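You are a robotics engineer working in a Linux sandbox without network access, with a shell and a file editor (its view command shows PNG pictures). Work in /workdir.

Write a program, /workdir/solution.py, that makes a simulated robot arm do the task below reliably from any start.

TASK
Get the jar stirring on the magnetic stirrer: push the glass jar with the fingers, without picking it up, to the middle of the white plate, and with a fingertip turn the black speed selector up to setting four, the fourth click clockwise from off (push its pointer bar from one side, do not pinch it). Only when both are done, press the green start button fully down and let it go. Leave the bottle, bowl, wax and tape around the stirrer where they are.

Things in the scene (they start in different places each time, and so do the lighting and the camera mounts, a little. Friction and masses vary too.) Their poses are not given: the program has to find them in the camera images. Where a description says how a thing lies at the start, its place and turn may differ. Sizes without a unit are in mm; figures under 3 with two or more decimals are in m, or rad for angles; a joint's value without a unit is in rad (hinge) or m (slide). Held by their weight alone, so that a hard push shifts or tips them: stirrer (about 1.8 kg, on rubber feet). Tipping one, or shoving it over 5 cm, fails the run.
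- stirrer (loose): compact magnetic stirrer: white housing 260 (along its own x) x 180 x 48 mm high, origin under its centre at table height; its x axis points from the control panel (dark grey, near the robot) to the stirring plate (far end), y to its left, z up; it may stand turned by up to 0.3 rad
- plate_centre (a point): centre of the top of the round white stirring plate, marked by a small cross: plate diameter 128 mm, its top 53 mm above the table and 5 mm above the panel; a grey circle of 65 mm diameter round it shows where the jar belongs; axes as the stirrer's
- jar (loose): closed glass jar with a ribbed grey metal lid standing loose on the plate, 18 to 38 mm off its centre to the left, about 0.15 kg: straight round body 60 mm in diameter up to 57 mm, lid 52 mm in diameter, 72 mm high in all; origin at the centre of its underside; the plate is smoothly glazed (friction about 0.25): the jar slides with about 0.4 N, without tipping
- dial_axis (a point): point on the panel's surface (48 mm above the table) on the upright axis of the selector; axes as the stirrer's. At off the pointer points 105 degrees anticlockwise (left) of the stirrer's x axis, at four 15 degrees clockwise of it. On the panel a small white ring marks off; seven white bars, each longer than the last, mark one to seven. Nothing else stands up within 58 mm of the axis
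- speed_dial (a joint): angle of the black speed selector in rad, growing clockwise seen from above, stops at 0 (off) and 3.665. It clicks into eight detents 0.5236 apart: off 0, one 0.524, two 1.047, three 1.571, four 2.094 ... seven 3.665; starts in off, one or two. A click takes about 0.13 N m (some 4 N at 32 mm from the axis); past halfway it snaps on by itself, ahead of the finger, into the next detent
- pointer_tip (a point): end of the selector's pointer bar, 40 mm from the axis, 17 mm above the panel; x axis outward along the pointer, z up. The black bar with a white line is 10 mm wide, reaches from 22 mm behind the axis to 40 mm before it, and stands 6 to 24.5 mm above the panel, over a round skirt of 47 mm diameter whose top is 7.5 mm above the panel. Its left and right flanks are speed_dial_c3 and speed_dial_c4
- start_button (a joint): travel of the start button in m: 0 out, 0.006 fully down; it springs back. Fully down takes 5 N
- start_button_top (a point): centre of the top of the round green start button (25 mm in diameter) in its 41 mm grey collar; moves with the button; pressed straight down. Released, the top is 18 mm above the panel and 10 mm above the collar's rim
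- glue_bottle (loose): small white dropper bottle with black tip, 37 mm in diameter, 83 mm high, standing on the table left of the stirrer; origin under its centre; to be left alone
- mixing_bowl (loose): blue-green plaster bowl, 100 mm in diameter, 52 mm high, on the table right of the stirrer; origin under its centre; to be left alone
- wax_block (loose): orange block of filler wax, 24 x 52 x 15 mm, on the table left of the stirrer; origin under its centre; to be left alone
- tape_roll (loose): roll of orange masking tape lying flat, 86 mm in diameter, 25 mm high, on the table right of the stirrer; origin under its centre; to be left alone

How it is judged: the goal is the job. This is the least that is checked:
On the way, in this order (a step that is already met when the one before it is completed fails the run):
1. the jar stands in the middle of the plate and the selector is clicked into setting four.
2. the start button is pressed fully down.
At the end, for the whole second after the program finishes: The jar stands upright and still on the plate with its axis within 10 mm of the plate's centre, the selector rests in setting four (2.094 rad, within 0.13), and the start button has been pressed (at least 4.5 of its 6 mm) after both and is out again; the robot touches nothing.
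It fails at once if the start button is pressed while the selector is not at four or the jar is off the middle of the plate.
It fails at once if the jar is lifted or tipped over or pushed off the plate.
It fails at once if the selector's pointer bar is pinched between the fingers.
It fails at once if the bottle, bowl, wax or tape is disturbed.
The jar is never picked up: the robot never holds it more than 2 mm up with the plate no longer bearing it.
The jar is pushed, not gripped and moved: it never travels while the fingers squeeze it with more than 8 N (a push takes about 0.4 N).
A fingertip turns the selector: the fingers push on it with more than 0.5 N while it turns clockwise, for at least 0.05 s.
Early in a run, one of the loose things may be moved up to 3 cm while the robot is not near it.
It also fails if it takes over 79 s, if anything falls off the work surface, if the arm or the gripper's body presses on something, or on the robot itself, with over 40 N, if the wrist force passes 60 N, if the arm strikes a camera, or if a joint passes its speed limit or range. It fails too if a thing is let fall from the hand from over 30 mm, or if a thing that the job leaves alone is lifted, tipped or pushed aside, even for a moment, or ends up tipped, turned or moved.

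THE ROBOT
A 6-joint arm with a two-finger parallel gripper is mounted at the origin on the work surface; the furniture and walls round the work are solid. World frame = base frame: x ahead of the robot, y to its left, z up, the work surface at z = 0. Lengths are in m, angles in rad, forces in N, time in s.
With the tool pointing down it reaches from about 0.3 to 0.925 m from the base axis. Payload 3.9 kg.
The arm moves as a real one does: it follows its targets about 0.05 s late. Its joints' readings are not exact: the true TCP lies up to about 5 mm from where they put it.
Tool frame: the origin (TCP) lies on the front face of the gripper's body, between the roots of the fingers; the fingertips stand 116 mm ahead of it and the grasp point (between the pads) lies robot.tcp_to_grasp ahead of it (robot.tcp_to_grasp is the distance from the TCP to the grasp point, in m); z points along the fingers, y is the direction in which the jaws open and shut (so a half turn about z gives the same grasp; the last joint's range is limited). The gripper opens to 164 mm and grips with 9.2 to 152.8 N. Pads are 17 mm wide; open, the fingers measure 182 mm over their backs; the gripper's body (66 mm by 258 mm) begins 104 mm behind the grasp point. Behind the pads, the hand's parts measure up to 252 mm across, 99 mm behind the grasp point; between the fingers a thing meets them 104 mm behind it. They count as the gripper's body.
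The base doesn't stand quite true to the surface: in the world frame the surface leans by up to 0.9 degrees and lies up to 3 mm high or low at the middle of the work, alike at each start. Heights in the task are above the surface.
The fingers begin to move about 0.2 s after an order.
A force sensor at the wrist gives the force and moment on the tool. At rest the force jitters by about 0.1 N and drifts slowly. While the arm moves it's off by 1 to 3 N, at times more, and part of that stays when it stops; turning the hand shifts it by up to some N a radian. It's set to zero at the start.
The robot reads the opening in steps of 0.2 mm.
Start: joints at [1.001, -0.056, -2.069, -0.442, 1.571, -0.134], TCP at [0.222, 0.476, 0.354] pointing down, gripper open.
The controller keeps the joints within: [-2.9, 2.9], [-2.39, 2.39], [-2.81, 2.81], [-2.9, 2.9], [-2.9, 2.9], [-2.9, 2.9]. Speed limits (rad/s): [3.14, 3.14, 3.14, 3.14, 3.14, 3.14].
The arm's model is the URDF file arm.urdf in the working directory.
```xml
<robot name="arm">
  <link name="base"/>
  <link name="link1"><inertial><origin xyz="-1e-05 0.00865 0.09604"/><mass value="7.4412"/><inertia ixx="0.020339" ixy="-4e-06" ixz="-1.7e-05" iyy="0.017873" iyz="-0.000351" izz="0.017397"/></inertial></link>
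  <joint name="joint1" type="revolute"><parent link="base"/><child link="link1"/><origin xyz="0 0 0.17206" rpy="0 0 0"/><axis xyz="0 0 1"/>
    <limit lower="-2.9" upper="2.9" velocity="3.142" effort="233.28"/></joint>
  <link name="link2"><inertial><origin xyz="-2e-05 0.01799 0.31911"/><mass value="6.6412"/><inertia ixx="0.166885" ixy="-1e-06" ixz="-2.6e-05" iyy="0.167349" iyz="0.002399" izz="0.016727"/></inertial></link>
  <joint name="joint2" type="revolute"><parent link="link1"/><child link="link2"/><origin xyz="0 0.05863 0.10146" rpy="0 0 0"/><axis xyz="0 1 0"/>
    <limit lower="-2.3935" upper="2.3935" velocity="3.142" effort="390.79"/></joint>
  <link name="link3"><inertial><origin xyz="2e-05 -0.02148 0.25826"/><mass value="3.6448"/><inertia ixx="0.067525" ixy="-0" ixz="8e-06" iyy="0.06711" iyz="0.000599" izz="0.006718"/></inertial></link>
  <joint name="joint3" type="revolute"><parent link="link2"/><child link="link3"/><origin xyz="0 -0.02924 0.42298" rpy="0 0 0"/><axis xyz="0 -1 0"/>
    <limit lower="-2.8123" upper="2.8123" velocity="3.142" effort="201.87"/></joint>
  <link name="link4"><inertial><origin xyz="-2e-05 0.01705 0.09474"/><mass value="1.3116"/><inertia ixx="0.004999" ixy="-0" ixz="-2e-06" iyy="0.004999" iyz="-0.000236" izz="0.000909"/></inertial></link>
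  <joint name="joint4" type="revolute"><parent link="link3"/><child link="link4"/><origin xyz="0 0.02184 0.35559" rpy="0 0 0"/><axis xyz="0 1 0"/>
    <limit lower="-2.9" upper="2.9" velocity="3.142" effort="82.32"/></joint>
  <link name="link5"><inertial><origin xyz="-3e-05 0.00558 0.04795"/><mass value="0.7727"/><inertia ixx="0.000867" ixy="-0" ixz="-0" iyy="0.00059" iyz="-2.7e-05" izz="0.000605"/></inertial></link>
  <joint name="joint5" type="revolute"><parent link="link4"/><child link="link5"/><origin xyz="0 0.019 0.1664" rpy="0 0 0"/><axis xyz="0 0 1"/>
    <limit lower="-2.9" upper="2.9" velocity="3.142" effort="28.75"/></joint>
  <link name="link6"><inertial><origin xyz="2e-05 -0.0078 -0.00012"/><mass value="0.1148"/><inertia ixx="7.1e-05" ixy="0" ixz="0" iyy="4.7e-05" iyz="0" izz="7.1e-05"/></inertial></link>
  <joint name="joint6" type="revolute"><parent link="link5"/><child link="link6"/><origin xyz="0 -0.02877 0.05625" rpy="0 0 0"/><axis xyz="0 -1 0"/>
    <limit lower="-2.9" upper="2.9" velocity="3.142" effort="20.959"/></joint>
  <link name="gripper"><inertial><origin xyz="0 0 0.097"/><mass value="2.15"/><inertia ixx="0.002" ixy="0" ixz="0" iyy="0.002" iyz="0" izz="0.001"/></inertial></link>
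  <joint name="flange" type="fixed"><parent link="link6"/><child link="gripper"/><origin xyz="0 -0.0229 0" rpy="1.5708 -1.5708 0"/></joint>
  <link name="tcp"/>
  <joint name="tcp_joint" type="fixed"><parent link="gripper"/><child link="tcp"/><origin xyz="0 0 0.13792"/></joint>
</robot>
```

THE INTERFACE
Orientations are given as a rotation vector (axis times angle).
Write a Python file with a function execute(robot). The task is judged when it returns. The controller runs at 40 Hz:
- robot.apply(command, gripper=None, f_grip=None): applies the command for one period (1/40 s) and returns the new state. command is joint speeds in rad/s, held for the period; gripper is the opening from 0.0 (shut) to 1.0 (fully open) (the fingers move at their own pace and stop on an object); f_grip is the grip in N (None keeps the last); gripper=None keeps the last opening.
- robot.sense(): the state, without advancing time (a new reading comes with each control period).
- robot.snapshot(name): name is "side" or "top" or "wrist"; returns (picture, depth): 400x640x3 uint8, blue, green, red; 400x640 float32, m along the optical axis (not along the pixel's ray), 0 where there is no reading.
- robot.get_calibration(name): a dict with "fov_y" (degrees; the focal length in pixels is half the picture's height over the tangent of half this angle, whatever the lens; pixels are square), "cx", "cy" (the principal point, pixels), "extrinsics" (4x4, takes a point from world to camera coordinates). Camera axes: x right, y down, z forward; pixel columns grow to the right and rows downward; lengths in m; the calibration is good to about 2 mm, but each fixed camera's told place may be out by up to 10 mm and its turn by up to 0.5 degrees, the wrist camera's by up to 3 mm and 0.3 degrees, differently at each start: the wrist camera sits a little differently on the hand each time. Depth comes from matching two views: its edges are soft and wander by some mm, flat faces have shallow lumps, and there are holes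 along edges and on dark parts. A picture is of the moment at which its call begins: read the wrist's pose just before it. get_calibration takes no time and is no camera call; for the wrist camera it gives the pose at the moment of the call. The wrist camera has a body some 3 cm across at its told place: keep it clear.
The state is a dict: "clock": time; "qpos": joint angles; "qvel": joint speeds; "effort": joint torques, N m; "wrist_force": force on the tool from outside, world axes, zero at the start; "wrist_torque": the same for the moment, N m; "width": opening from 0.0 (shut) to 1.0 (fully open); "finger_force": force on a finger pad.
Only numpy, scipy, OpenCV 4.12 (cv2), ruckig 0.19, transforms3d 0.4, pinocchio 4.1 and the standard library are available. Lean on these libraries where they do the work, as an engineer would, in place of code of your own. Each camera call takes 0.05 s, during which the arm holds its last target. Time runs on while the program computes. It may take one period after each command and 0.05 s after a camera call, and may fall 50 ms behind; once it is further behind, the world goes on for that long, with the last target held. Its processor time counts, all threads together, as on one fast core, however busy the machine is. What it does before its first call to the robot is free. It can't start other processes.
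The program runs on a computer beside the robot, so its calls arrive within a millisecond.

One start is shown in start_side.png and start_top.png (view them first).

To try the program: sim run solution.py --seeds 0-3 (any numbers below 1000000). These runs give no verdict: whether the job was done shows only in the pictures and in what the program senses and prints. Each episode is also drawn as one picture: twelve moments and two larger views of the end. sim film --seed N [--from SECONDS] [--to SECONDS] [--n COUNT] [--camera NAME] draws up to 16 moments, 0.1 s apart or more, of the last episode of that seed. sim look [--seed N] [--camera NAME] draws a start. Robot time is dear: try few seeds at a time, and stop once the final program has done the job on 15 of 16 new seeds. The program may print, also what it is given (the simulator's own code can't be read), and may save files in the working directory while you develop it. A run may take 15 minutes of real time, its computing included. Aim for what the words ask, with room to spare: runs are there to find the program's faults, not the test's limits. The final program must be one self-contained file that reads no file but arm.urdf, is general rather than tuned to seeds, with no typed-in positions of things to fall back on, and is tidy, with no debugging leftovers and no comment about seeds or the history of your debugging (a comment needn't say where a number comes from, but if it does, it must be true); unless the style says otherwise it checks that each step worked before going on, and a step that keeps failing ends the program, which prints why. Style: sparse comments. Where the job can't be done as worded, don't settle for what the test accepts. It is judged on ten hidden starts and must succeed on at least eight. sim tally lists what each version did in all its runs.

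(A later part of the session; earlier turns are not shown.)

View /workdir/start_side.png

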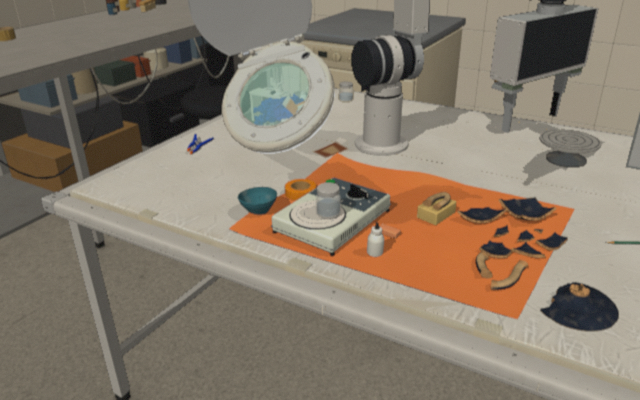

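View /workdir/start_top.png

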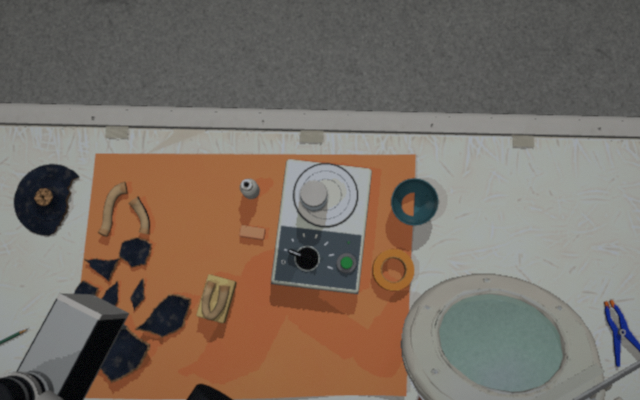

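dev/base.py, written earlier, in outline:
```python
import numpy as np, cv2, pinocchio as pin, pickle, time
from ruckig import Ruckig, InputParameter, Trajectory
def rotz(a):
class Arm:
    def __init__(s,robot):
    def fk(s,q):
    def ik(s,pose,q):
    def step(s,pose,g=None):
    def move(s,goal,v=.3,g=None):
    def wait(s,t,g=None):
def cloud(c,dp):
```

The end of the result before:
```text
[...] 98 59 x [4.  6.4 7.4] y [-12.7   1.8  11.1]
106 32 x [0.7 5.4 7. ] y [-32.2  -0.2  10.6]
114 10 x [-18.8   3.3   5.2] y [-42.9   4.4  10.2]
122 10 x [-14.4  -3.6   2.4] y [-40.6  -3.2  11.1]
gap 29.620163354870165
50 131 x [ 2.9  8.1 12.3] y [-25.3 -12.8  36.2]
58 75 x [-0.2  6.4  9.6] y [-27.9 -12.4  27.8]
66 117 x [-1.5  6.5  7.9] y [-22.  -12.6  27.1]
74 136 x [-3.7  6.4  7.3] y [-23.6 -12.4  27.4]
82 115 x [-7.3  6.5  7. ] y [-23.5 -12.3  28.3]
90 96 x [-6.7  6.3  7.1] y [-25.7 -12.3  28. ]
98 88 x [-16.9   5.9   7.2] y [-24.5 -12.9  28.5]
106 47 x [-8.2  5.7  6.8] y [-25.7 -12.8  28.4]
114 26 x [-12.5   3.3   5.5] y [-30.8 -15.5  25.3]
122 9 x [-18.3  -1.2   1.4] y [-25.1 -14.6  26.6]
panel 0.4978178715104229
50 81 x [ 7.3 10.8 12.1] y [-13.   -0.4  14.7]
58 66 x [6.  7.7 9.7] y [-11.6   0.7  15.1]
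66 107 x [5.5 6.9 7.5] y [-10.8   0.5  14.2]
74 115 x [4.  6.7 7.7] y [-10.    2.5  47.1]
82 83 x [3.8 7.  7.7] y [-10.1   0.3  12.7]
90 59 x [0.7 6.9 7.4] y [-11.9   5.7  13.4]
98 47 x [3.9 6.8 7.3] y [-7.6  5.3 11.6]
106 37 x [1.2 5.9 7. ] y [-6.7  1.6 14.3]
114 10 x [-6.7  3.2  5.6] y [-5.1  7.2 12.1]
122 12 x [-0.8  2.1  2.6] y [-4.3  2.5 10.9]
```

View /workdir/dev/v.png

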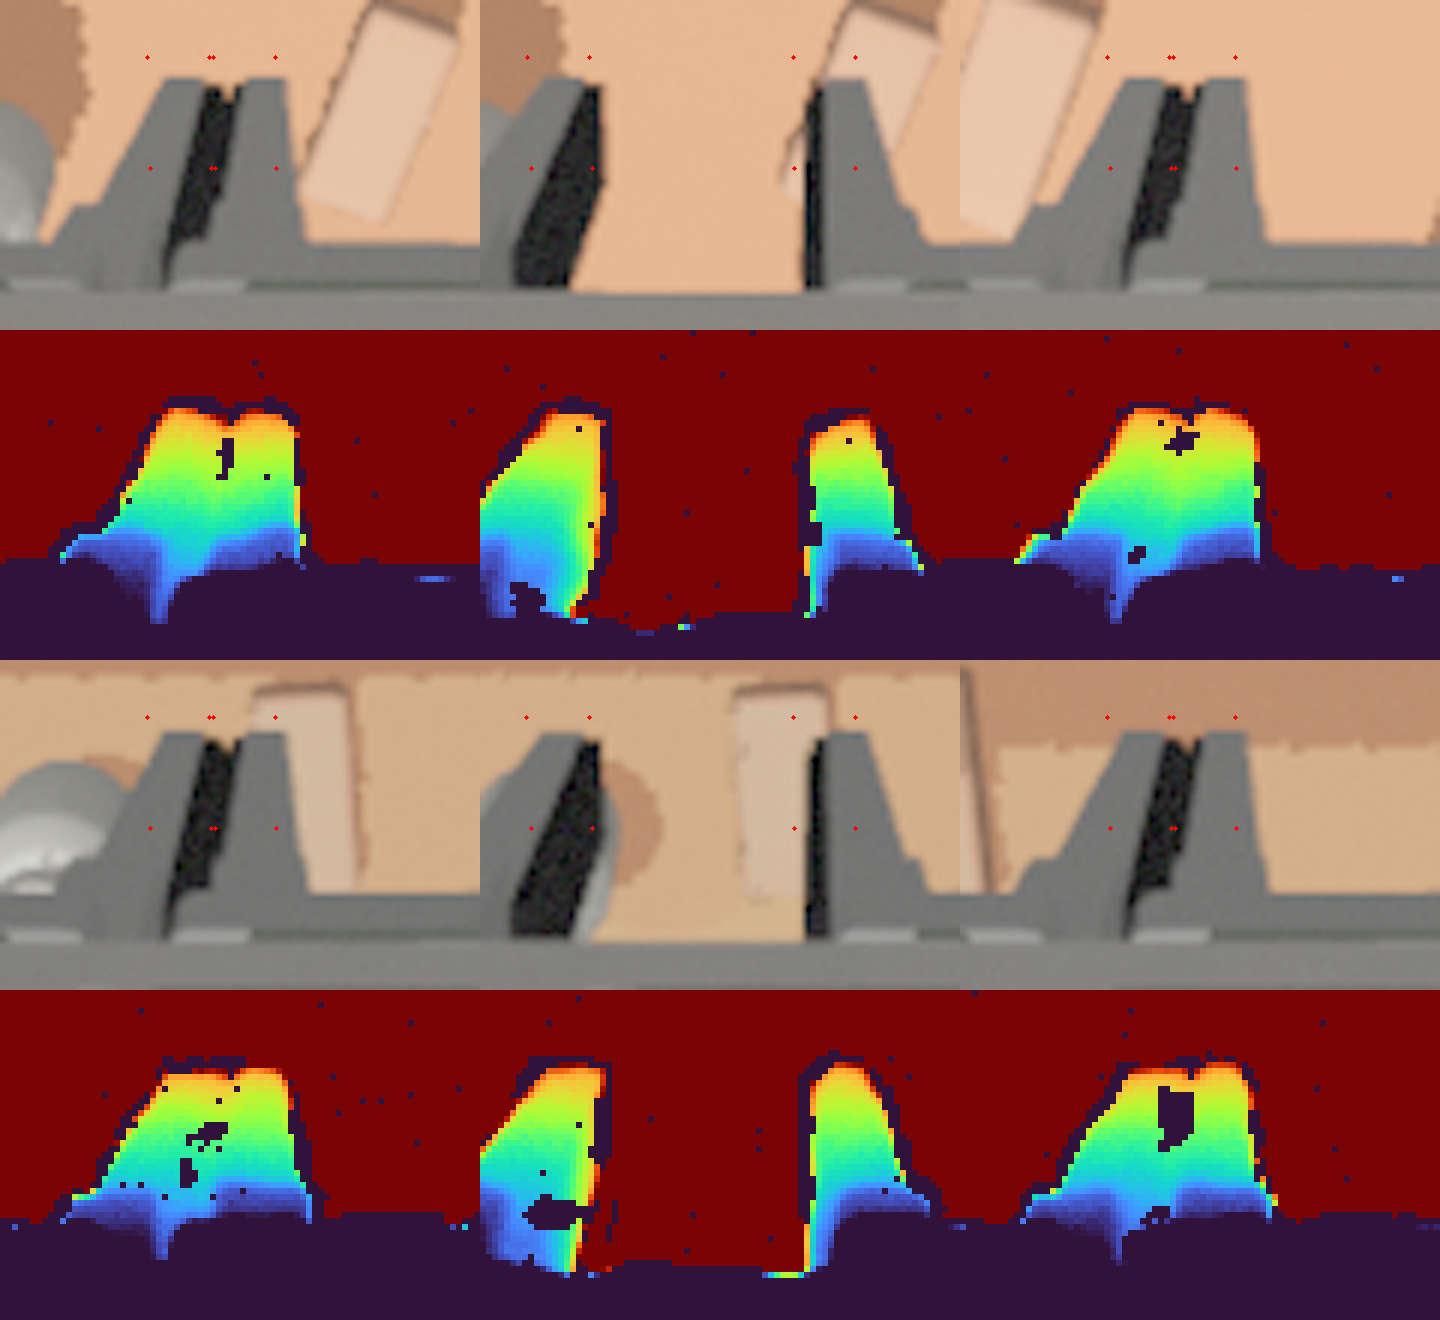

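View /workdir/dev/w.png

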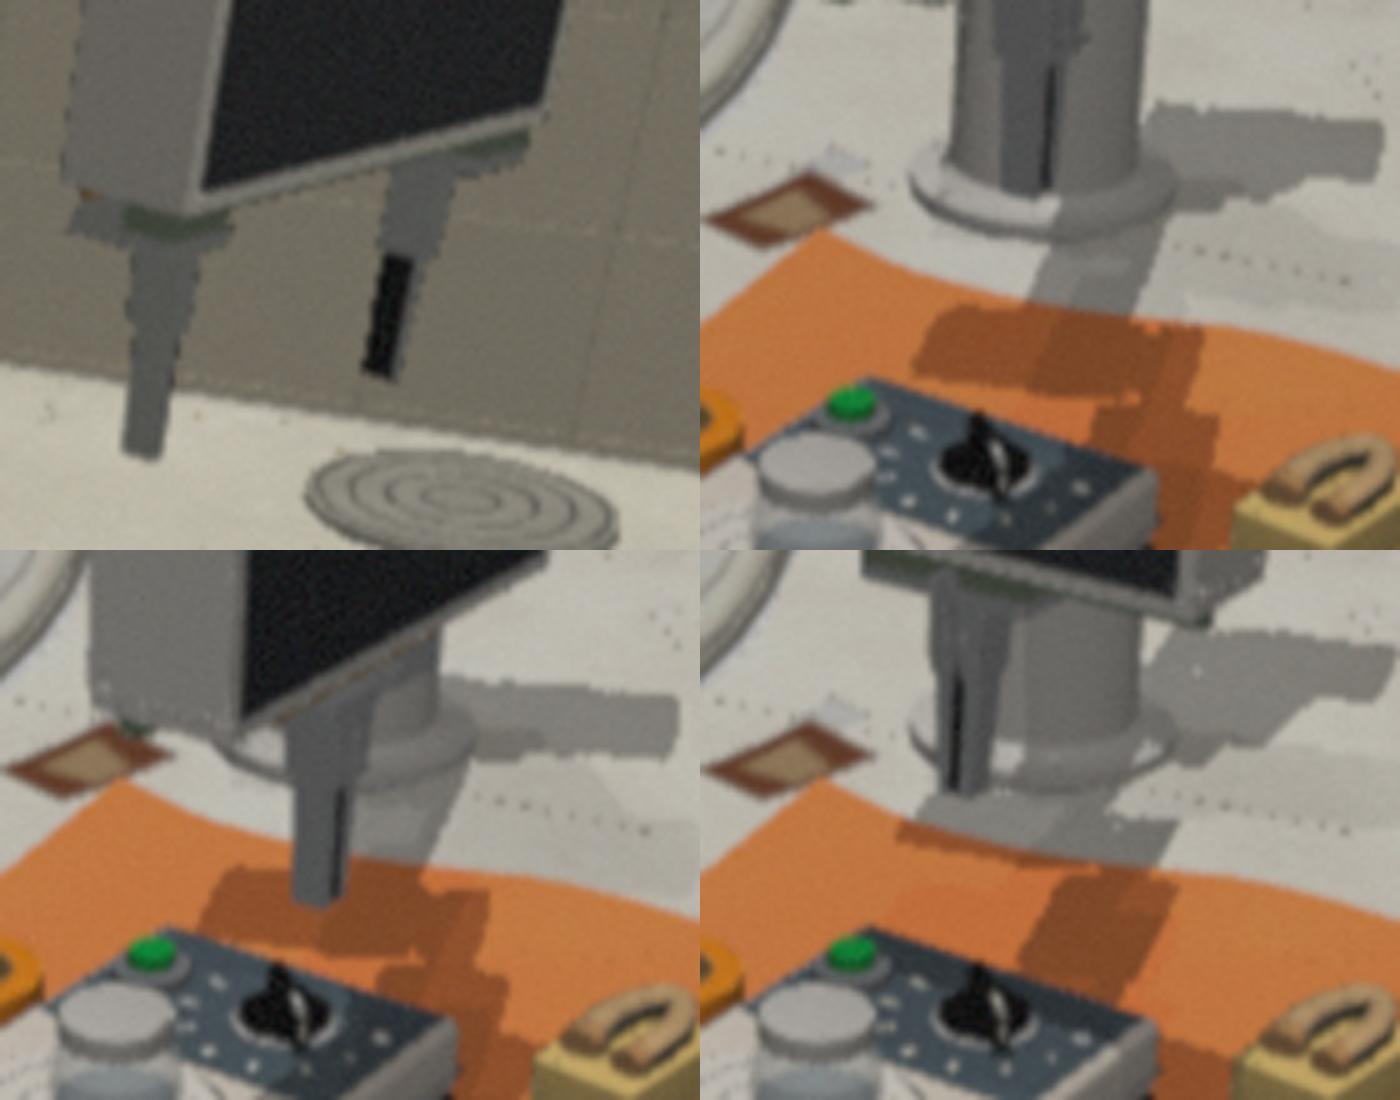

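```bash
cd /workdir; cat > dev/v3.py <<'E'
import sys;sys.path.insert(0,'dev')
from base import *
np.set_printoptions(precision=4,suppress=True,linewidth=150)
rows=[]
for fn in ('dev/p1_5448.pkl','dev/p1_5133.pkl'):
    out,log=pickle.load(open(fn,'rb'))
    row=[]
    for o in out:
        if o['n']!='wrist' or o['tag'] not in('lo','yaw0','panel'):continue
        W=cloud(o['c'],o['d']);e,x,y,t=coarse(o['c'],o['d'])
        L=(W-[x,y,0])@rotz(t)
        k=(abs(L[...,0])<.12)&(abs(L[...,1])<.08)&(o['d']>0)&(abs(L[...,2]-.048)<.012)&((L[...,0]<-.01)|(np.hypot(L[...,0]-.06,L[...,1])>.072))
        p=L[k]
        for i in range(4):
            A=np.c_[p[:,:2],np.ones(len(p))];a=np.linalg.lstsq(A,p[:,2])[0];r=p[:,2]-A@a;p=p[abs(r)<2.5*r.std()]
        print(o['tag'],np.array([e,x,y,t]),a,r.std())
        gx,gy=np.meshgrid(np.arange(.14,-.14,-.0005),np.arange(.1,-.1,-.0005),indexing='ij')
        G=np.stack([gx,gy,a[0]*gx+a[1]*gy+a[2]+.005*(gx>0)],-1)@rotz(t).T+[x,y,0]
        c=o['c'];f=200/np.tan(np.radians(c['fov_y'])/2);X=G@c['extrinsics'][:3,:3].T+c['extrinsics'][:3,3]
        u=(X[...,0]/X[...,2]*f+c['cx']).astype('f4');v=(X[...,1]/X[...,2]*f+c['cy']).astype('f4')
        im=cv2.remap(o['im'],u,v,cv2.INTER_CUBIC)
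        row.append(im)
        if o['tag']=='lo':
            h=L[...,2]-(a[0]*L[...,0]+a[1]*L[...,1]+a[2]);h[o['d']==0]=-1
            row.append(cv2.applyColorMap(np.clip((cv2.remap(h.astype('f4'),u,v,0)+.005)/.035*255,0,255).astype('u1'),cv2.COLORMAP_TURBO))
    rows.append(np.hstack(row))
cv2.imwrite('dev/v.png',np.vstack(rows))
E
python3 dev/v3.py
```

View /workdir/dev/v.png

```text
lo [0.0161 0.528  0.1721 0.2064] [-0.0139  0.0131  0.0476] 0.0007966944320740346
yaw0 [0.0214 0.5265 0.1664 0.2081] [-0.0136  0.0116  0.0466] 0.0008013561631314971
panel [0.033  0.5406 0.1739 0.2019] [-0.0154  0.0124  0.0465] 0.0007922768547529029
lo [ 0.0158  0.5041  0.1363 -0.1199] [-0.0132  0.0103  0.0488] 0.0008107910567172828
yaw0 [ 0.017   0.5023  0.1338 -0.1187] [-0.0179  0.0117  0.0478] 0.0008198229501713117
panel [ 0.0479  0.5213  0.1333 -0.1235] [-0.0142  0.0096  0.0483] 0.0008827904099762705
```

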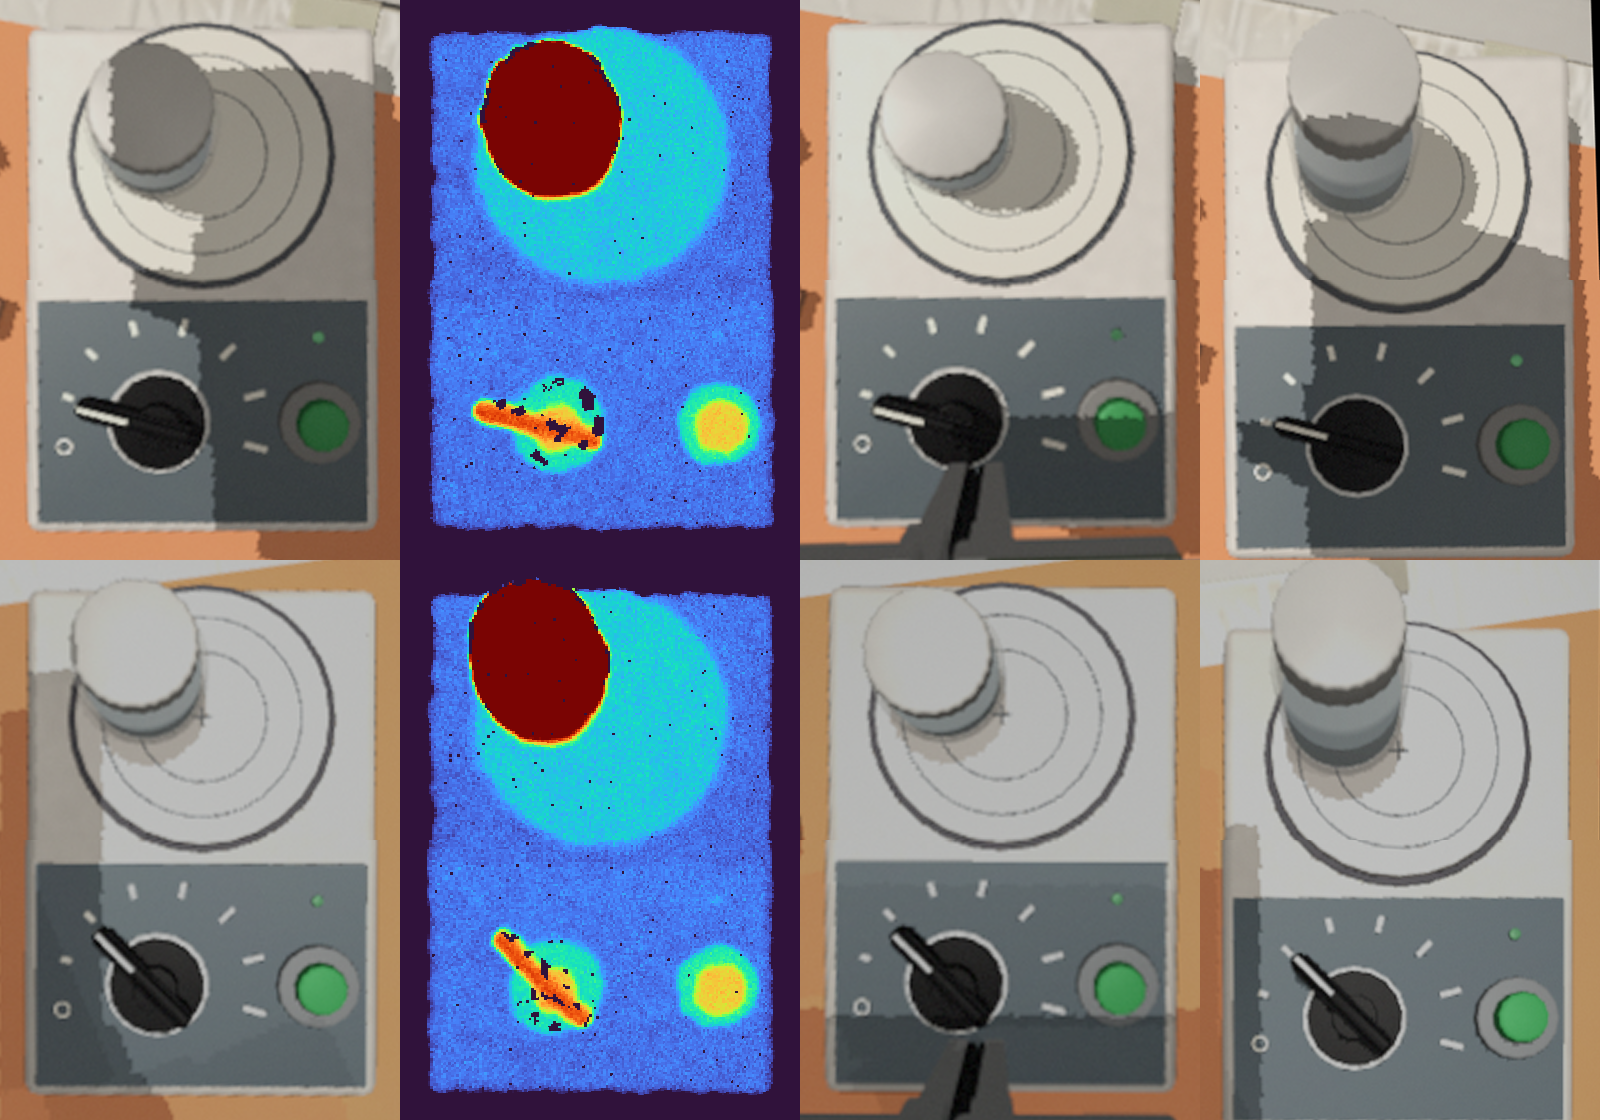

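```bash
cd /workdir; cat > solution.py <<'E'
"""Centre the jar on the magnetic stirrer, set the selector to four, press start.

The top camera finds the stirrer roughly; the wrist camera measures it before and after each step.
"""
from dataclasses import dataclass

import cv2
import numpy as np
import pinocchio as pin
from ruckig import InputParameter, Ruckig, Trajectory
from scipy.optimize import least_squares

DT = 1 / 40

# Hand
TCP_TO_TIP = 0.116
FULL_OPENING = 0.164
FINGER_HALF_WIDTH = 0.0085
FINGER_THICKNESS = 0.009

# Stirrer; heights are above the panel
HOUSING_HALF = np.array([0.130, 0.090])
PLATE_TOP = 0.005
PLATE_RIM_RADIUS = 0.065
JAR_RADIUS = 0.030
LID_RADIUS = 0.026
LID_TOP = PLATE_TOP + 0.072
SKIRT_RADIUS = 0.0235
BAR_HALF_WIDTH = 0.005
BAR_TOP = 0.0245
POINTER_OFF = np.radians(105)
CLICK = np.radians(30)
WANTED_SETTING = 4
BUTTON_RADIUS = 0.0125
BUTTON_TOP = 0.018
BUTTON_TRAVEL = 0.006

# Plan
CRUISE_HEIGHT = LID_TOP + 0.040
FIRST_LOOK_HEIGHT = 0.190
PUSH_HEIGHT = PLATE_TOP + 0.028
PUSH_GAP = 0.030
TURN_HEIGHT = 0.0135
TURN_RADIUS = 0.033
STANDOFF = 0.008
PRESS_HEADING = np.pi / 4  # keeps the wide hand and its camera clear of the magnifier lamp
PRESS_FORCE = 10.0
BUMP_FORCE = 7.0
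TURN_FORCE_LIMIT = 13.0
JAR_TOLERANCE = 0.004
POINTER_TOLERANCE = np.radians(6)
ATTEMPTS = 3


class Failure(Exception):
    pass


def rot_z(angle):
    return pin.rpy.rpyToMatrix(0.0, 0.0, float(angle))


def unit(angle):
    return np.array([np.cos(angle), np.sin(angle)])


def to_world(frame, points):
    return points @ frame.rotation.T + frame.translation


def to_local(frame, points):
    return (points - frame.translation) @ frame.rotation


def heading_of(frame):
    return np.arctan2(frame.rotation[1, 0], frame.rotation[0, 0])


def grid(xs, ys, zs):
    return np.stack(np.meshgrid(xs, ys, zs, indexing="ij"), -1).squeeze()


class Arm:
    """Moves the downward-pointing hand; a pose is (fingertip x, y, z, heading of the tool's x)."""

    def __init__(self, robot):
        self.robot = robot
        self.model = pin.buildModelFromUrdf("arm.urdf")
        self.data = self.model.createData()
        self.tcp = self.model.getFrameId("tcp")
        self.state = robot.sense()
        self.q = np.array(self.state["qpos"])
        self.opening = 0.0
        self.pose = self.measured_pose()

    def tool(self, q=None):
        q = self.state["qpos"] if q is None else q
        pin.framesForwardKinematics(self.model, self.data, q)
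        return self.data.oMf[self.tcp].copy()

    def measured_pose(self):
        tool = self.tool()
        return np.r_[to_world(tool, np.array([0, 0, TCP_TO_TIP])), heading_of(tool)]

    def solve(self, pose):
        goal = pin.SE3(rot_z(pose[3]) @ np.diag([1.0, -1.0, -1.0]), pose[:3] + [0, 0, TCP_TO_TIP])
        q = self.q
        for _ in range(20):
            error = pin.log6(self.tool(q).actInv(goal)).vector
            if np.linalg.norm(error) < 1e-6:
                if np.all(np.abs(q) < self.model.upperPositionLimit - 0.02):
                    return q
                break
            q = q + np.linalg.solve(pin.computeFrameJacobian(self.model, self.data, q, self.tcp), error)
        raise Failure(f"the arm cannot reach {np.round(pose, 3)}")

    def step(self, pose):
        q = self.solve(pose)
        self.state = self.robot.apply((q - self.q) / DT, gripper=self.opening / FULL_OPENING, f_grip=20.0)
        self.q, self.pose = q, pose

    def hold(self, seconds):
        """Stands still and returns the mean wrist force over the second half of that time."""
        forces = []
        for _ in range(round(seconds / DT)):
            self.step(self.pose)
            forces.append(self.state["wrist_force"])
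        return np.mean(forces[len(forces) // 2:], axis=0)

    def await_fingers(self):
        for _ in range(30):
            if abs(self.state["width"] * FULL_OPENING - self.opening) < 0.002:
                return
            self.hold(0.1)
        raise Failure("the fingers did not reach their opening")

    def follow(self, path, seconds, force_limit=None):
        """Runs path(0..1), `seconds` long at full speed. Returns False if the force limit stops it."""
        rest = self.hold(0.2) if force_limit else None
        timing = InputParameter(1)
        timing.current_position, timing.target_position = [0.0], [seconds]
        timing.max_velocity, timing.max_acceleration, timing.max_jerk = [1.0], [3.5], [25.0]
        profile = Trajectory(1)
        Ruckig(1).calculate(timing, profile)
        for t in np.arange(DT, profile.duration + DT, DT):
            self.step(path(profile.at_time(min(t, profile.duration))[0][0] / seconds))
            if force_limit and np.linalg.norm(self.state["wrist_force"] - rest) > force_limit:
                return False
        return True

    def move(self, goal, speed=0.25, force_limit=None):
        start, change = self.pose, goal - self.pose
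        seconds = max(np.linalg.norm(change[:3]) / speed, abs(change[3]) / 1.4, DT)
        return self.follow(lambda s: start + s * change, seconds, force_limit)


class View:
    """One picture, with the world point of each pixel (NaN where there is no depth)."""

    def __init__(self, robot, camera, correction=0.0):
        calibration = robot.get_calibration(camera)
        self.image, depth = robot.snapshot(camera)
        self.camera = pin.SE3(np.array(calibration["extrinsics"])).inverse()
        self.camera.translation = self.camera.translation + correction
        self.focal = depth.shape[0] / 2 / np.tan(np.radians(calibration["fov_y"]) / 2)
        self.centre = np.array([calibration["cx"], calibration["cy"]])
        rows, cols = np.indices(depth.shape)
        rays = np.dstack([(np.dstack([cols, rows]) - self.centre) / self.focal, np.ones(depth.shape)])
        self.points = to_world(self.camera, rays * np.where(depth > 0, depth, np.nan)[..., None])
        self.cloud = self.points[depth > 0]

    def _sample(self, picture, frame, points, interpolation):
        seen = to_local(self.camera, to_world(frame, points))
        pixels = seen[..., :2] / seen[..., 2:] * self.focal + self.centre
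        return cv2.remap(picture.astype(np.float32), pixels.astype(np.float32), None, interpolation)

    def colour(self, frame, points):
        """Log colour at the given points of the frame, so that contrast is alike in light and shade."""
        return np.log(self._sample(self.image, frame, points, cv2.INTER_LINEAR) + 10)

    def height(self, frame, points):
        """Measured height in the frame of whatever is seen towards the given points."""
        return to_local(frame, self._sample(self.points, frame, points, cv2.INTER_NEAREST))[..., 2]


def fit_plane(points):
    """Coefficients (a, b, c) of z = a x + b y + c, with outliers trimmed."""
    if len(points) < 200:
        raise Failure("too few depth readings to fit a surface")
    rows = np.c_[points[:, :2], np.ones(len(points))]
    plane = np.array([0, 0, np.median(points[:, 2])])
    for _ in range(6):
        miss = np.abs(points[:, 2] - rows @ plane)
        keep = miss <= 3 * np.median(miss)
        plane = np.linalg.lstsq(rows[keep], points[keep, 2], rcond=None)[0]
    return plane


def fit_housing(outline):
    """Fits the housing's rectangle to an outline; returns (share of it that fits, (x, y, yaw))."""
    def distance(pose):
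        local = (outline - pose[:2]) @ rot_z(pose[2])[:2, :2]
        return np.max(np.abs(local) - HOUSING_HALF, axis=1)

    centre, (a, b), degrees = cv2.minAreaRect(outline.astype(np.float32))
    yaw = (np.radians(degrees + 90 * (b > a)) + np.pi / 2) % np.pi - np.pi / 2
    fit = least_squares(distance, [*centre, yaw], loss="cauchy", f_scale=0.003)
    return np.mean(np.abs(fit.fun) < 0.008), fit.x


def find_stirrer(view):
    """The stirrer's frame, with its origin raised to the level of the panel."""
    cell, reach = 0.002, 0.95
    points = view.cloud[np.linalg.norm(view.cloud[:, :2], axis=1) < reach]
    table = fit_plane(points[np.abs(points[:, 2]) < 0.03][::20])
    height = points[:, 2] - points[:, :2] @ table[:2] - table[2]
    points = points[(height > 0.03) & (height < 0.07)]

    mask = np.zeros((int(2 * reach / cell) + 1,) * 2, np.uint8)
    cols, rows = np.rint((points[:, :2] + reach) / cell).astype(int).T
    mask[rows, cols] = 1
    mask = cv2.morphologyEx(mask, cv2.MORPH_CLOSE, np.ones((3, 3)))
    mask = cv2.morphologyEx(mask, cv2.MORPH_OPEN, np.ones((7, 7)))
    contours, _ = cv2.findContours(mask, cv2.RETR_EXTERNAL, cv2.CHAIN_APPROX_NONE)
    fits = [fit_housing(contour[:, 0] * cell - reach) for contour in contours
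            if 0.6 < cv2.contourArea(contour) * cell**2 / np.prod(2 * HOUSING_HALF) < 1.5]
    share, pose = max(fits, key=lambda fit: fit[0], default=(0, None))
    if share < 0.5:
        raise Failure("the stirrer was not found")

    level = pin.SE3(rot_z(pose[2]), np.r_[pose[:2], 0])
    local = to_local(level, points)
    inside = np.all(np.abs(local[:, :2]) < HOUSING_HALF - 0.008, axis=1)
    off_plate = (local[:, 0] < -0.01) | (np.abs(local[:, 1]) > PLATE_RIM_RADIUS + 0.006)
    slope_x, slope_y, z = fit_plane(local[inside & off_plate])
    return level * pin.SE3(pin.rpy.rpyToMatrix(slope_y, -slope_x, 0.0), np.array([0, 0, z]))


def find_round(view, frame, name, height, radius, feature, pattern):
    """Where on the housing feature(log colour) best matches pattern(distance from the centre)."""
    pitch = 0.0005
    xs, ys = (np.arange(-half - 0.02, half + 0.02, pitch) for half in HOUSING_HALF)
    picture = feature(view.colour(frame, grid(xs, ys, height)))
    n = round(radius / pitch)
    template = pattern(np.hypot(*np.mgrid[-n:n + 1, -n:n + 1]) * pitch).astype(np.float32)
    _, score, _, (col, row) = cv2.minMaxLoc(cv2.matchTemplate(picture, template, cv2.TM_CCOEFF_NORMED))
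    if score < 0.35:
        raise Failure(f"the {name} was not found")
    return np.array([xs[row + n], ys[col + n]])


def find_plate(view, frame):
    def dark_lines(colour):
        return np.minimum(cv2.morphologyEx(colour.mean(2), cv2.MORPH_BLACKHAT, np.ones((13, 13))), 0.5)

    return find_round(view, frame, "plate", PLATE_TOP / 2, PLATE_RIM_RADIUS + 0.004, dark_lines,
                      lambda r: np.exp(-((r - PLATE_RIM_RADIUS) / 0.002) ** 2))


def find_dial(view, frame):
    return find_round(view, frame, "selector", 0.004, SKIRT_RADIUS + 0.004,
                      lambda colour: colour.mean(2), lambda r: r > SKIRT_RADIUS)


def find_button(view, frame):
    return find_round(view, frame, "start button", BUTTON_TOP, BUTTON_RADIUS + 0.006,
                      lambda colour: colour[..., 1] - colour[..., [0, 2]].max(2), lambda r: r < BUTTON_RADIUS)


def find_pointer(view, frame, dial):
    """The pointer's angle from the stirrer's x axis: a white line along a raised black bar."""
    angles = POINTER_OFF - CLICK * np.arange(-0.5, 7.5, 0.02)
    along, across = unit(angles).T[:, None], unit(angles + np.pi / 2).T[:, None]
    radii = np.linspace(0.027, 0.037, 11)[:, None]

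    def line(offset):
        xy = dial + radii * along + offset * across
        return np.dstack([xy, np.full(xy.shape[:2], BAR_TOP)])

    left, middle, right = (view.colour(frame, line(offset)).mean((1, 2)) for offset in (0.0035, 0, -0.0035))
    on_panel = (view.height(frame, line(0)) < BAR_TOP / 2).mean(1)
    score = middle - (left + right) / 2 - on_panel
    if score.max() < 0.2:
        raise Failure("the selector's pointer was not found")
    return angles[score.argmax()]


def find_jar(view, frame, plate):
    local = to_local(frame, view.cloud)
    lid = local[(np.abs(local[:, 2] - LID_TOP) < 0.006) & (np.linalg.norm(local[:, :2] - plate, axis=1) < 0.1), :2]
    if len(lid) > 200:
        lid = lid[np.linalg.norm(lid - np.median(lid, axis=0), axis=1) < LID_RADIUS + 0.008]
    if len(lid) > 200:
        outline = cv2.moments(cv2.convexHull((1000 * lid).astype(np.float32)))
        if abs(np.sqrt(outline["m00"] / np.pi) / 1000 - LID_RADIUS) < 0.005:
            return np.array([outline["m10"], outline["m01"]]) / outline["m00"] / 1000
    raise Failure("no upright jar was found on the plate")


def find_camera_correction(view, tool):
    """Shift of the wrist camera, in tool axes, that puts the shut fingers where they really are."""
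    local = to_local(tool, view.cloud)
    near_tip = (np.abs(local[:, :2]) < [0.016, 0.007]).all(1) & (np.abs(local[:, 2] - TCP_TO_TIP + 0.028) < 0.016)
    if near_tip.sum() < 30:
        raise Failure("the wrist camera does not see the fingers")
    face = np.percentile(local[near_tip, 0], 70)
    ys = np.arange(-0.007, 0.007, 0.0002)
    shade = view.colour(tool, grid(face, ys, TCP_TO_TIP - np.linspace(0.012, 0.044, 16))).mean((1, 2))
    pads = ys[shade < (shade.min() + shade.max()) / 2].mean()
    return np.array([FINGER_HALF_WIDTH - face, -pads, 0])


@dataclass
class Scene:
    """The stirrer's frame and, in its x-y plane, the things on it."""
    frame: pin.SE3
    plate: np.ndarray
    jar: np.ndarray
    dial: np.ndarray
    button: np.ndarray
    pointer: float
    button_height: float

    @classmethod
    def seen_in(cls, view):
        frame = find_stirrer(view)
        plate, dial, button = find_plate(view, frame), find_dial(view, frame), find_button(view, frame)
        patch = np.linspace(-0.005, 0.005, 9)
        button_height = np.nanmedian(view.height(frame, grid(button[0] + patch, button[1] + patch, BUTTON_TOP)))
        return cls(frame, plate, find_jar(view, frame, plate), dial, button,
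                   find_pointer(view, frame, dial), button_height)

    @property
    def jar_offset(self):
        return np.linalg.norm(self.jar - self.plate)

    @property
    def setting(self):
        return (POINTER_OFF - self.pointer) / CLICK

    @property
    def jar_centred(self):
        return self.jar_offset < JAR_TOLERANCE

    @property
    def selector_set(self):
        return abs(self.setting - WANTED_SETTING) * CLICK < POINTER_TOLERANCE

    def landmarks(self):
        return to_world(self.frame, np.c_[[self.plate, self.jar, self.dial, self.button], np.zeros(4)])

    def __str__(self):
        return f"jar {1000 * self.jar_offset:.1f} mm off centre, selector at {self.setting:.2f}"


class Job:
    def __init__(self, robot):
        self.robot = robot
        self.arm = Arm(robot)
        self.correction = np.zeros(3)
        self.frame = None
        tool = self.arm.tool()
        camera = np.linalg.inv(robot.get_calibration("wrist")["extrinsics"])[:3, 3]
        self.camera_on_tool = to_local(tool, camera)

    def pose(self, xy, height, heading):
        """Hand pose for a fingertip place and heading given in the stirrer's frame."""
        return np.r_[to_world(self.frame, np.r_[xy, height]), heading_of(self.frame) + heading]

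    def rise(self):
        here = to_local(self.frame, self.arm.pose[:3])
        self.arm.move(self.arm.pose + [0, 0, max(CRUISE_HEIGHT - here[2], 0), 0], speed=0.2)

    def lower(self, xy, height, heading, free_above):
        """Travels over xy and comes straight down, feeling its way below `free_above`."""
        self.arm.move(self.pose(xy, CRUISE_HEIGHT, heading))
        self.arm.await_fingers()
        self.arm.move(self.pose(xy, free_above, heading), speed=0.15)
        return self.arm.move(self.pose(xy, height, heading), speed=0.04, force_limit=BUMP_FORCE)

    def aim_camera(self, height):
        """Puts the wrist camera over the housing, with the hand to the left of it."""
        ahead, aside = self.camera_on_tool[:2]
        self.arm.move(self.pose([0.02 + aside, ahead], height, -np.pi / 2))
        self.arm.hold(0.3)

    def wrist_view(self):
        return View(self.robot, "wrist", self.arm.tool().rotation @ self.correction)

    def retry(self, look):
        for attempt in range(1, ATTEMPTS + 1):
            try:
                return look()
            except Failure:
                if attempt == ATTEMPTS:
                    raise
                self.arm.hold(0.3)

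    def approach(self):
        self.frame = self.retry(lambda: find_stirrer(View(self.robot, "top")))
        self.aim_camera(FIRST_LOOK_HEIGHT)
        self.arm.await_fingers()
        self.correction = self.retry(lambda: find_camera_correction(self.wrist_view(), self.arm.tool()))
        self.frame = self.retry(lambda: find_stirrer(self.wrist_view()))

    def survey(self):
        """Looks until two pictures in a row agree, so that nothing is caught while it moves."""
        self.aim_camera(CRUISE_HEIGHT)
        last, trouble = None, "the scene did not keep still"
        for _ in range(8):
            try:
                scene = Scene.seen_in(self.wrist_view())
            except Failure as why:
                last, trouble = None, str(why)
                self.frame = self.retry(lambda: find_stirrer(self.wrist_view()))
                self.aim_camera(FIRST_LOOK_HEIGHT - 0.04)
                continue
            self.frame = scene.frame
            if (last and np.abs(scene.landmarks() - last.landmarks()).max() < 0.002
                    and abs(scene.pointer - last.pointer) < POINTER_TOLERANCE / 2):
                print(f"{self.robot.sense()['clock']:.1f} s: {scene}")
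                return scene
            last = scene
            self.arm.hold(0.1)
        raise Failure(trouble)

    def push_jar(self, scene):
        """Pushes with the edges of the slightly parted fingers, between which the jar cannot veer."""
        direction = (scene.plate - scene.jar) / scene.jar_offset
        lead = FINGER_HALF_WIDTH + np.sqrt(JAR_RADIUS**2 - (PUSH_GAP / 2) ** 2)
        # Either edge of the fingers will do: take the heading that suits the last joint's range.
        easy = -np.pi / 4 - heading_of(self.frame)
        heading = easy + (np.arctan2(direction[1], direction[0]) - easy + np.pi / 2) % np.pi - np.pi / 2
        self.arm.opening = PUSH_GAP
        if self.lower(scene.jar - (lead + STANDOFF) * direction, PUSH_HEIGHT, heading, LID_TOP + 0.01):
            end = self.pose(scene.plate - lead * direction, PUSH_HEIGHT, heading)
            self.arm.move(end, speed=0.025, force_limit=BUMP_FORCE)
            self.arm.hold(0.2)
            self.arm.move(self.arm.pose - np.r_[self.frame.rotation[:, :2] @ direction * STANDOFF, 0], speed=0.04)
        self.rise()
        self.arm.opening = 0.0

    def turn_selector(self, scene):
        """Sweeps the back of one finger of the shut hand round the axis, flat on the bar's flank."""
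        goal = POINTER_OFF - WANTED_SETTING * CLICK
        side = np.sign(scene.pointer - goal)
        goal += side * 0.15 * CLICK  # the detent pulls the bar the rest of the way

        def beside_bar(angle, gap=0.0):
            aside = side * (BAR_HALF_WIDTH + FINGER_THICKNESS + gap)
            return scene.dial + TURN_RADIUS * unit(angle) + aside * unit(angle + np.pi / 2)

        def sweep(s):
            angle = scene.pointer + s * (goal - scene.pointer)
            return self.pose(beside_bar(angle), TURN_HEIGHT, angle)

        if self.lower(beside_bar(scene.pointer, STANDOFF), TURN_HEIGHT, scene.pointer, BAR_TOP + 0.01):
            if self.arm.move(sweep(0), speed=0.03, force_limit=TURN_FORCE_LIMIT):
                self.arm.follow(sweep, abs(goal - scene.pointer) / 0.6, TURN_FORCE_LIMIT)
            self.arm.hold(0.2)
            angle = self.arm.pose[3] - heading_of(self.frame)
            self.arm.move(self.pose(beside_bar(angle, STANDOFF), TURN_HEIGHT, angle), speed=0.04)
        self.rise()

    def press_button(self, scene):
        """Presses with the shut fingertips; True if the button was felt to reach its stop."""
        heading = PRESS_HEADING - heading_of(self.frame)
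        bottom = BUTTON_TOP - BUTTON_TRAVEL
        pressed = False
        if self.lower(scene.button, BUTTON_TOP + 0.006, heading, BUTTON_TOP + 0.015):
            beyond = self.pose(scene.button, bottom - 0.007, heading)
            stopped = not self.arm.move(beyond, speed=0.006, force_limit=PRESS_FORCE)
            self.arm.hold(0.3)
            reached = to_local(self.frame, self.arm.measured_pose()[:3])[2]
            pressed = stopped and reached < bottom + 0.004
            self.arm.move(self.pose(scene.button, BUTTON_TOP + 0.006, heading), speed=0.03)
        self.rise()
        return pressed

    def run(self):
        self.approach()
        scene = self.survey()
        tries = {}

        def attempt(step, complaint):
            tries[step] = tries.get(step, 0) + 1
            if tries[step] > ATTEMPTS:
                raise Failure(f"{complaint} ({scene})")
            return step(scene)

        pressed = False
        while not pressed:
            if not scene.jar_centred:
                attempt(self.push_jar, "the jar would not stay in the middle of the plate")
            elif not scene.selector_set:
                attempt(self.turn_selector, "the selector would not click into four")
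            else:
                pressed = attempt(self.press_button, "the start button would not go fully down")
            scene = self.survey()

        if not scene.button_height > BUTTON_TOP - BUTTON_TRAVEL / 2:
            raise Failure("the start button did not come out again")
        if scene.jar_offset > 2 * JAR_TOLERANCE or not scene.selector_set:
            raise Failure(f"something shifted while the button was pressed ({scene})")


def execute(robot):
    cv2.setNumThreads(1)
    try:
        Job(robot).run()
        print("done: jar centred, selector at four, start button pressed and released")
    except Failure as why:
        print(f"stopped: {why}")
E
cat > dev/off.py <<'E'
import sys,pickle,time;sys.path.insert(0,'.')
import solution as S, numpy as np, pinocchio as pin, cv2
np.set_printoptions(precision=1,suppress=True,linewidth=170)
mm=cv2.minMaxLoc
sc=[]
def f(a):
    r=mm(a);sc.append(round(r[1],2));return r
cv2.minMaxLoc=f
class R:
    def __init__(s,o):s.o=o
    def get_calibration(s,n):return s.o['c']
    def snapshot(s,n):return s.o['im'],s.o['d']
for fn in sys.argv[1:]:
    out,log=pickle.load(open(fn,'rb'));corr=None
    for o in out:
        if o['n']=='top':
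            fr=S.find_stirrer(S.View(R(o),'top'));print('top',fr.translation*1e3,S.heading_of(fr))
        if o['n']!='wrist':continue
        T=pin.SE3(o['T'])
        if o['s']['width']<.01:
            c=S.find_camera_correction(S.View(R(o),'w'),T)
            if corr is None:corr=c
        t=time.process_time();sc.clear()
        try: s=S.Scene.seen_in(S.View(R(o),'w',T.rotation@corr))
        except S.Failure as e: print(o['tag'],e,sc);continue
        print(f"{o['tag']:6}",c*1e3,s.landmarks()[:,:2].ravel()*1e3,'z %.1f yaw %.3f'%(s.frame.translation[2]*1e3,S.heading_of(s.frame)),(s.jar-s.plate)*1e3,s.plate*1e3,s.dial*1e3,'%.2f %.1f'%(s.setting,s.button_height*1e3),sc,'%.2fs'%(time.process_time()-t))
E
python3 dev/off.py dev/p1*.pkl
```

```text
top [506.9 136.   62.5] -0.11987542799602345
hi     [ 1.6 -2.1  0. ] [566.4 126.  583.3 152.4 436.6 164.3 427.6  85.8] z 49.0 yaw -0.120 [13.6 28.3] [62.  -0.5] [-71.5  22. ] 2.02 17.3 [0.76, 0.79, 0.97] 1.04s
lo     [ 1.3 -2.1  0. ] [567.3 126.3 584.4 153.  437.  164.3 428.5  86.3] z 48.8 yaw -0.121 [13.7 28.5] [62.5 -0.5] [-71.5  21.5] 2.02 17.2 [0.72, 0.76, 0.97] 0.58s
lo2    [ 1.6 -2.1  0. ] [566.8 126.1 584.4 153.  437.  164.4 428.6  86.3] z 48.8 yaw -0.120 [14.2 28.8] [62.  -0.5] [-71.5  22. ] 2.02 17.1 [0.73, 0.76, 0.97] 0.70s
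gap    [ 1.6 -2.1  0. ] [567.  126.  584.1 153.1 436.7 164.6 428.6  86. ] z 48.8 yaw -0.121 [13.7 28.9] [62.5 -0.5] [-71.5  22. ] 2.04 17.2 [0.73, 0.76, 0.97] 0.54s
yaw0   [ 1.6 -2.1  0. ] [566.4 127.3 583.3 153.4 436.1 165.9 428.   87.4] z 47.8 yaw -0.122 [13.6 28. ] [61.  0.] [-73.   22.5] 2.04 17.1 [0.73, 0.73, 0.97] 0.80s
panel  [ 1.3 -2.2  0. ] [567.6 126.7 585.  153.6 437.9 165.2 427.6  87.4] z 48.5 yaw -0.125 [13.9 28.8] [61.5  0. ] [-72.  22.] 1.98 17.1 [0.67, 0.75, 0.97] 0.64s
top [542.3 177.2  55. ] 0.21506633223413504
hi     [ 3.1 -1.9  0. ] [591.7 181.1 591.9 204.5 456.6 174.6 473.8  98. ] z 48.0 yaw 0.208 [ 5.1 22.9] [62. -1.] [-71.5  20.5] 1.02 17.1 [0.91, 0.84, 0.97] 0.72s
lo     [ 3.2 -1.9  0. ] [592.5 181.7 592.6 205.  457.3 175.6 475.   99.1] z 47.6 yaw 0.209 [ 4.9 22.8] [62.  -0.5] [-71.5  21.5] 1.04 17.0 [0.85, 0.81, 0.97] 0.60s
lo2    [ 3.1 -1.9  0. ] [592.6 181.6 592.8 205.  457.4 175.4 474.7  98.8] z 47.6 yaw 0.210 [ 5.1 22.8] [62.  -0.5] [-71.5  21.5] 1.04 17.2 [0.85, 0.81, 0.97] 0.68s
gap    [ 3.1 -1.9  0. ] [592.3 181.7 592.3 205.2 457.5 175.7 474.5  99.1] z 47.6 yaw 0.212 [ 5. 23.] [62.5 -0.5] [-70.5  22. ] 1.02 17.1 [0.85, 0.81, 0.97] 0.60s
yaw0   [ 3.1 -1.8  0. ] [592.5 182.4 592.5 204.7 456.9 175.6 474.7  99.1] z 46.6 yaw 0.210 [ 4.7 21.7] [61.5  0.5] [-72.5  22. ] 1.04 16.9 [0.88, 0.79, 0.97] 0.98s
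panel  [ 3.1 -1.9  0. ] [592.4 182.  593.1 205.3 457.7 176.4 473.6 100. ] z 46.7 yaw 0.205 [ 5.5 22.7] [61.  0.] [-72.  22.] 0.98 17.1 [0.72, 0.83, 0.97] 0.68s
```

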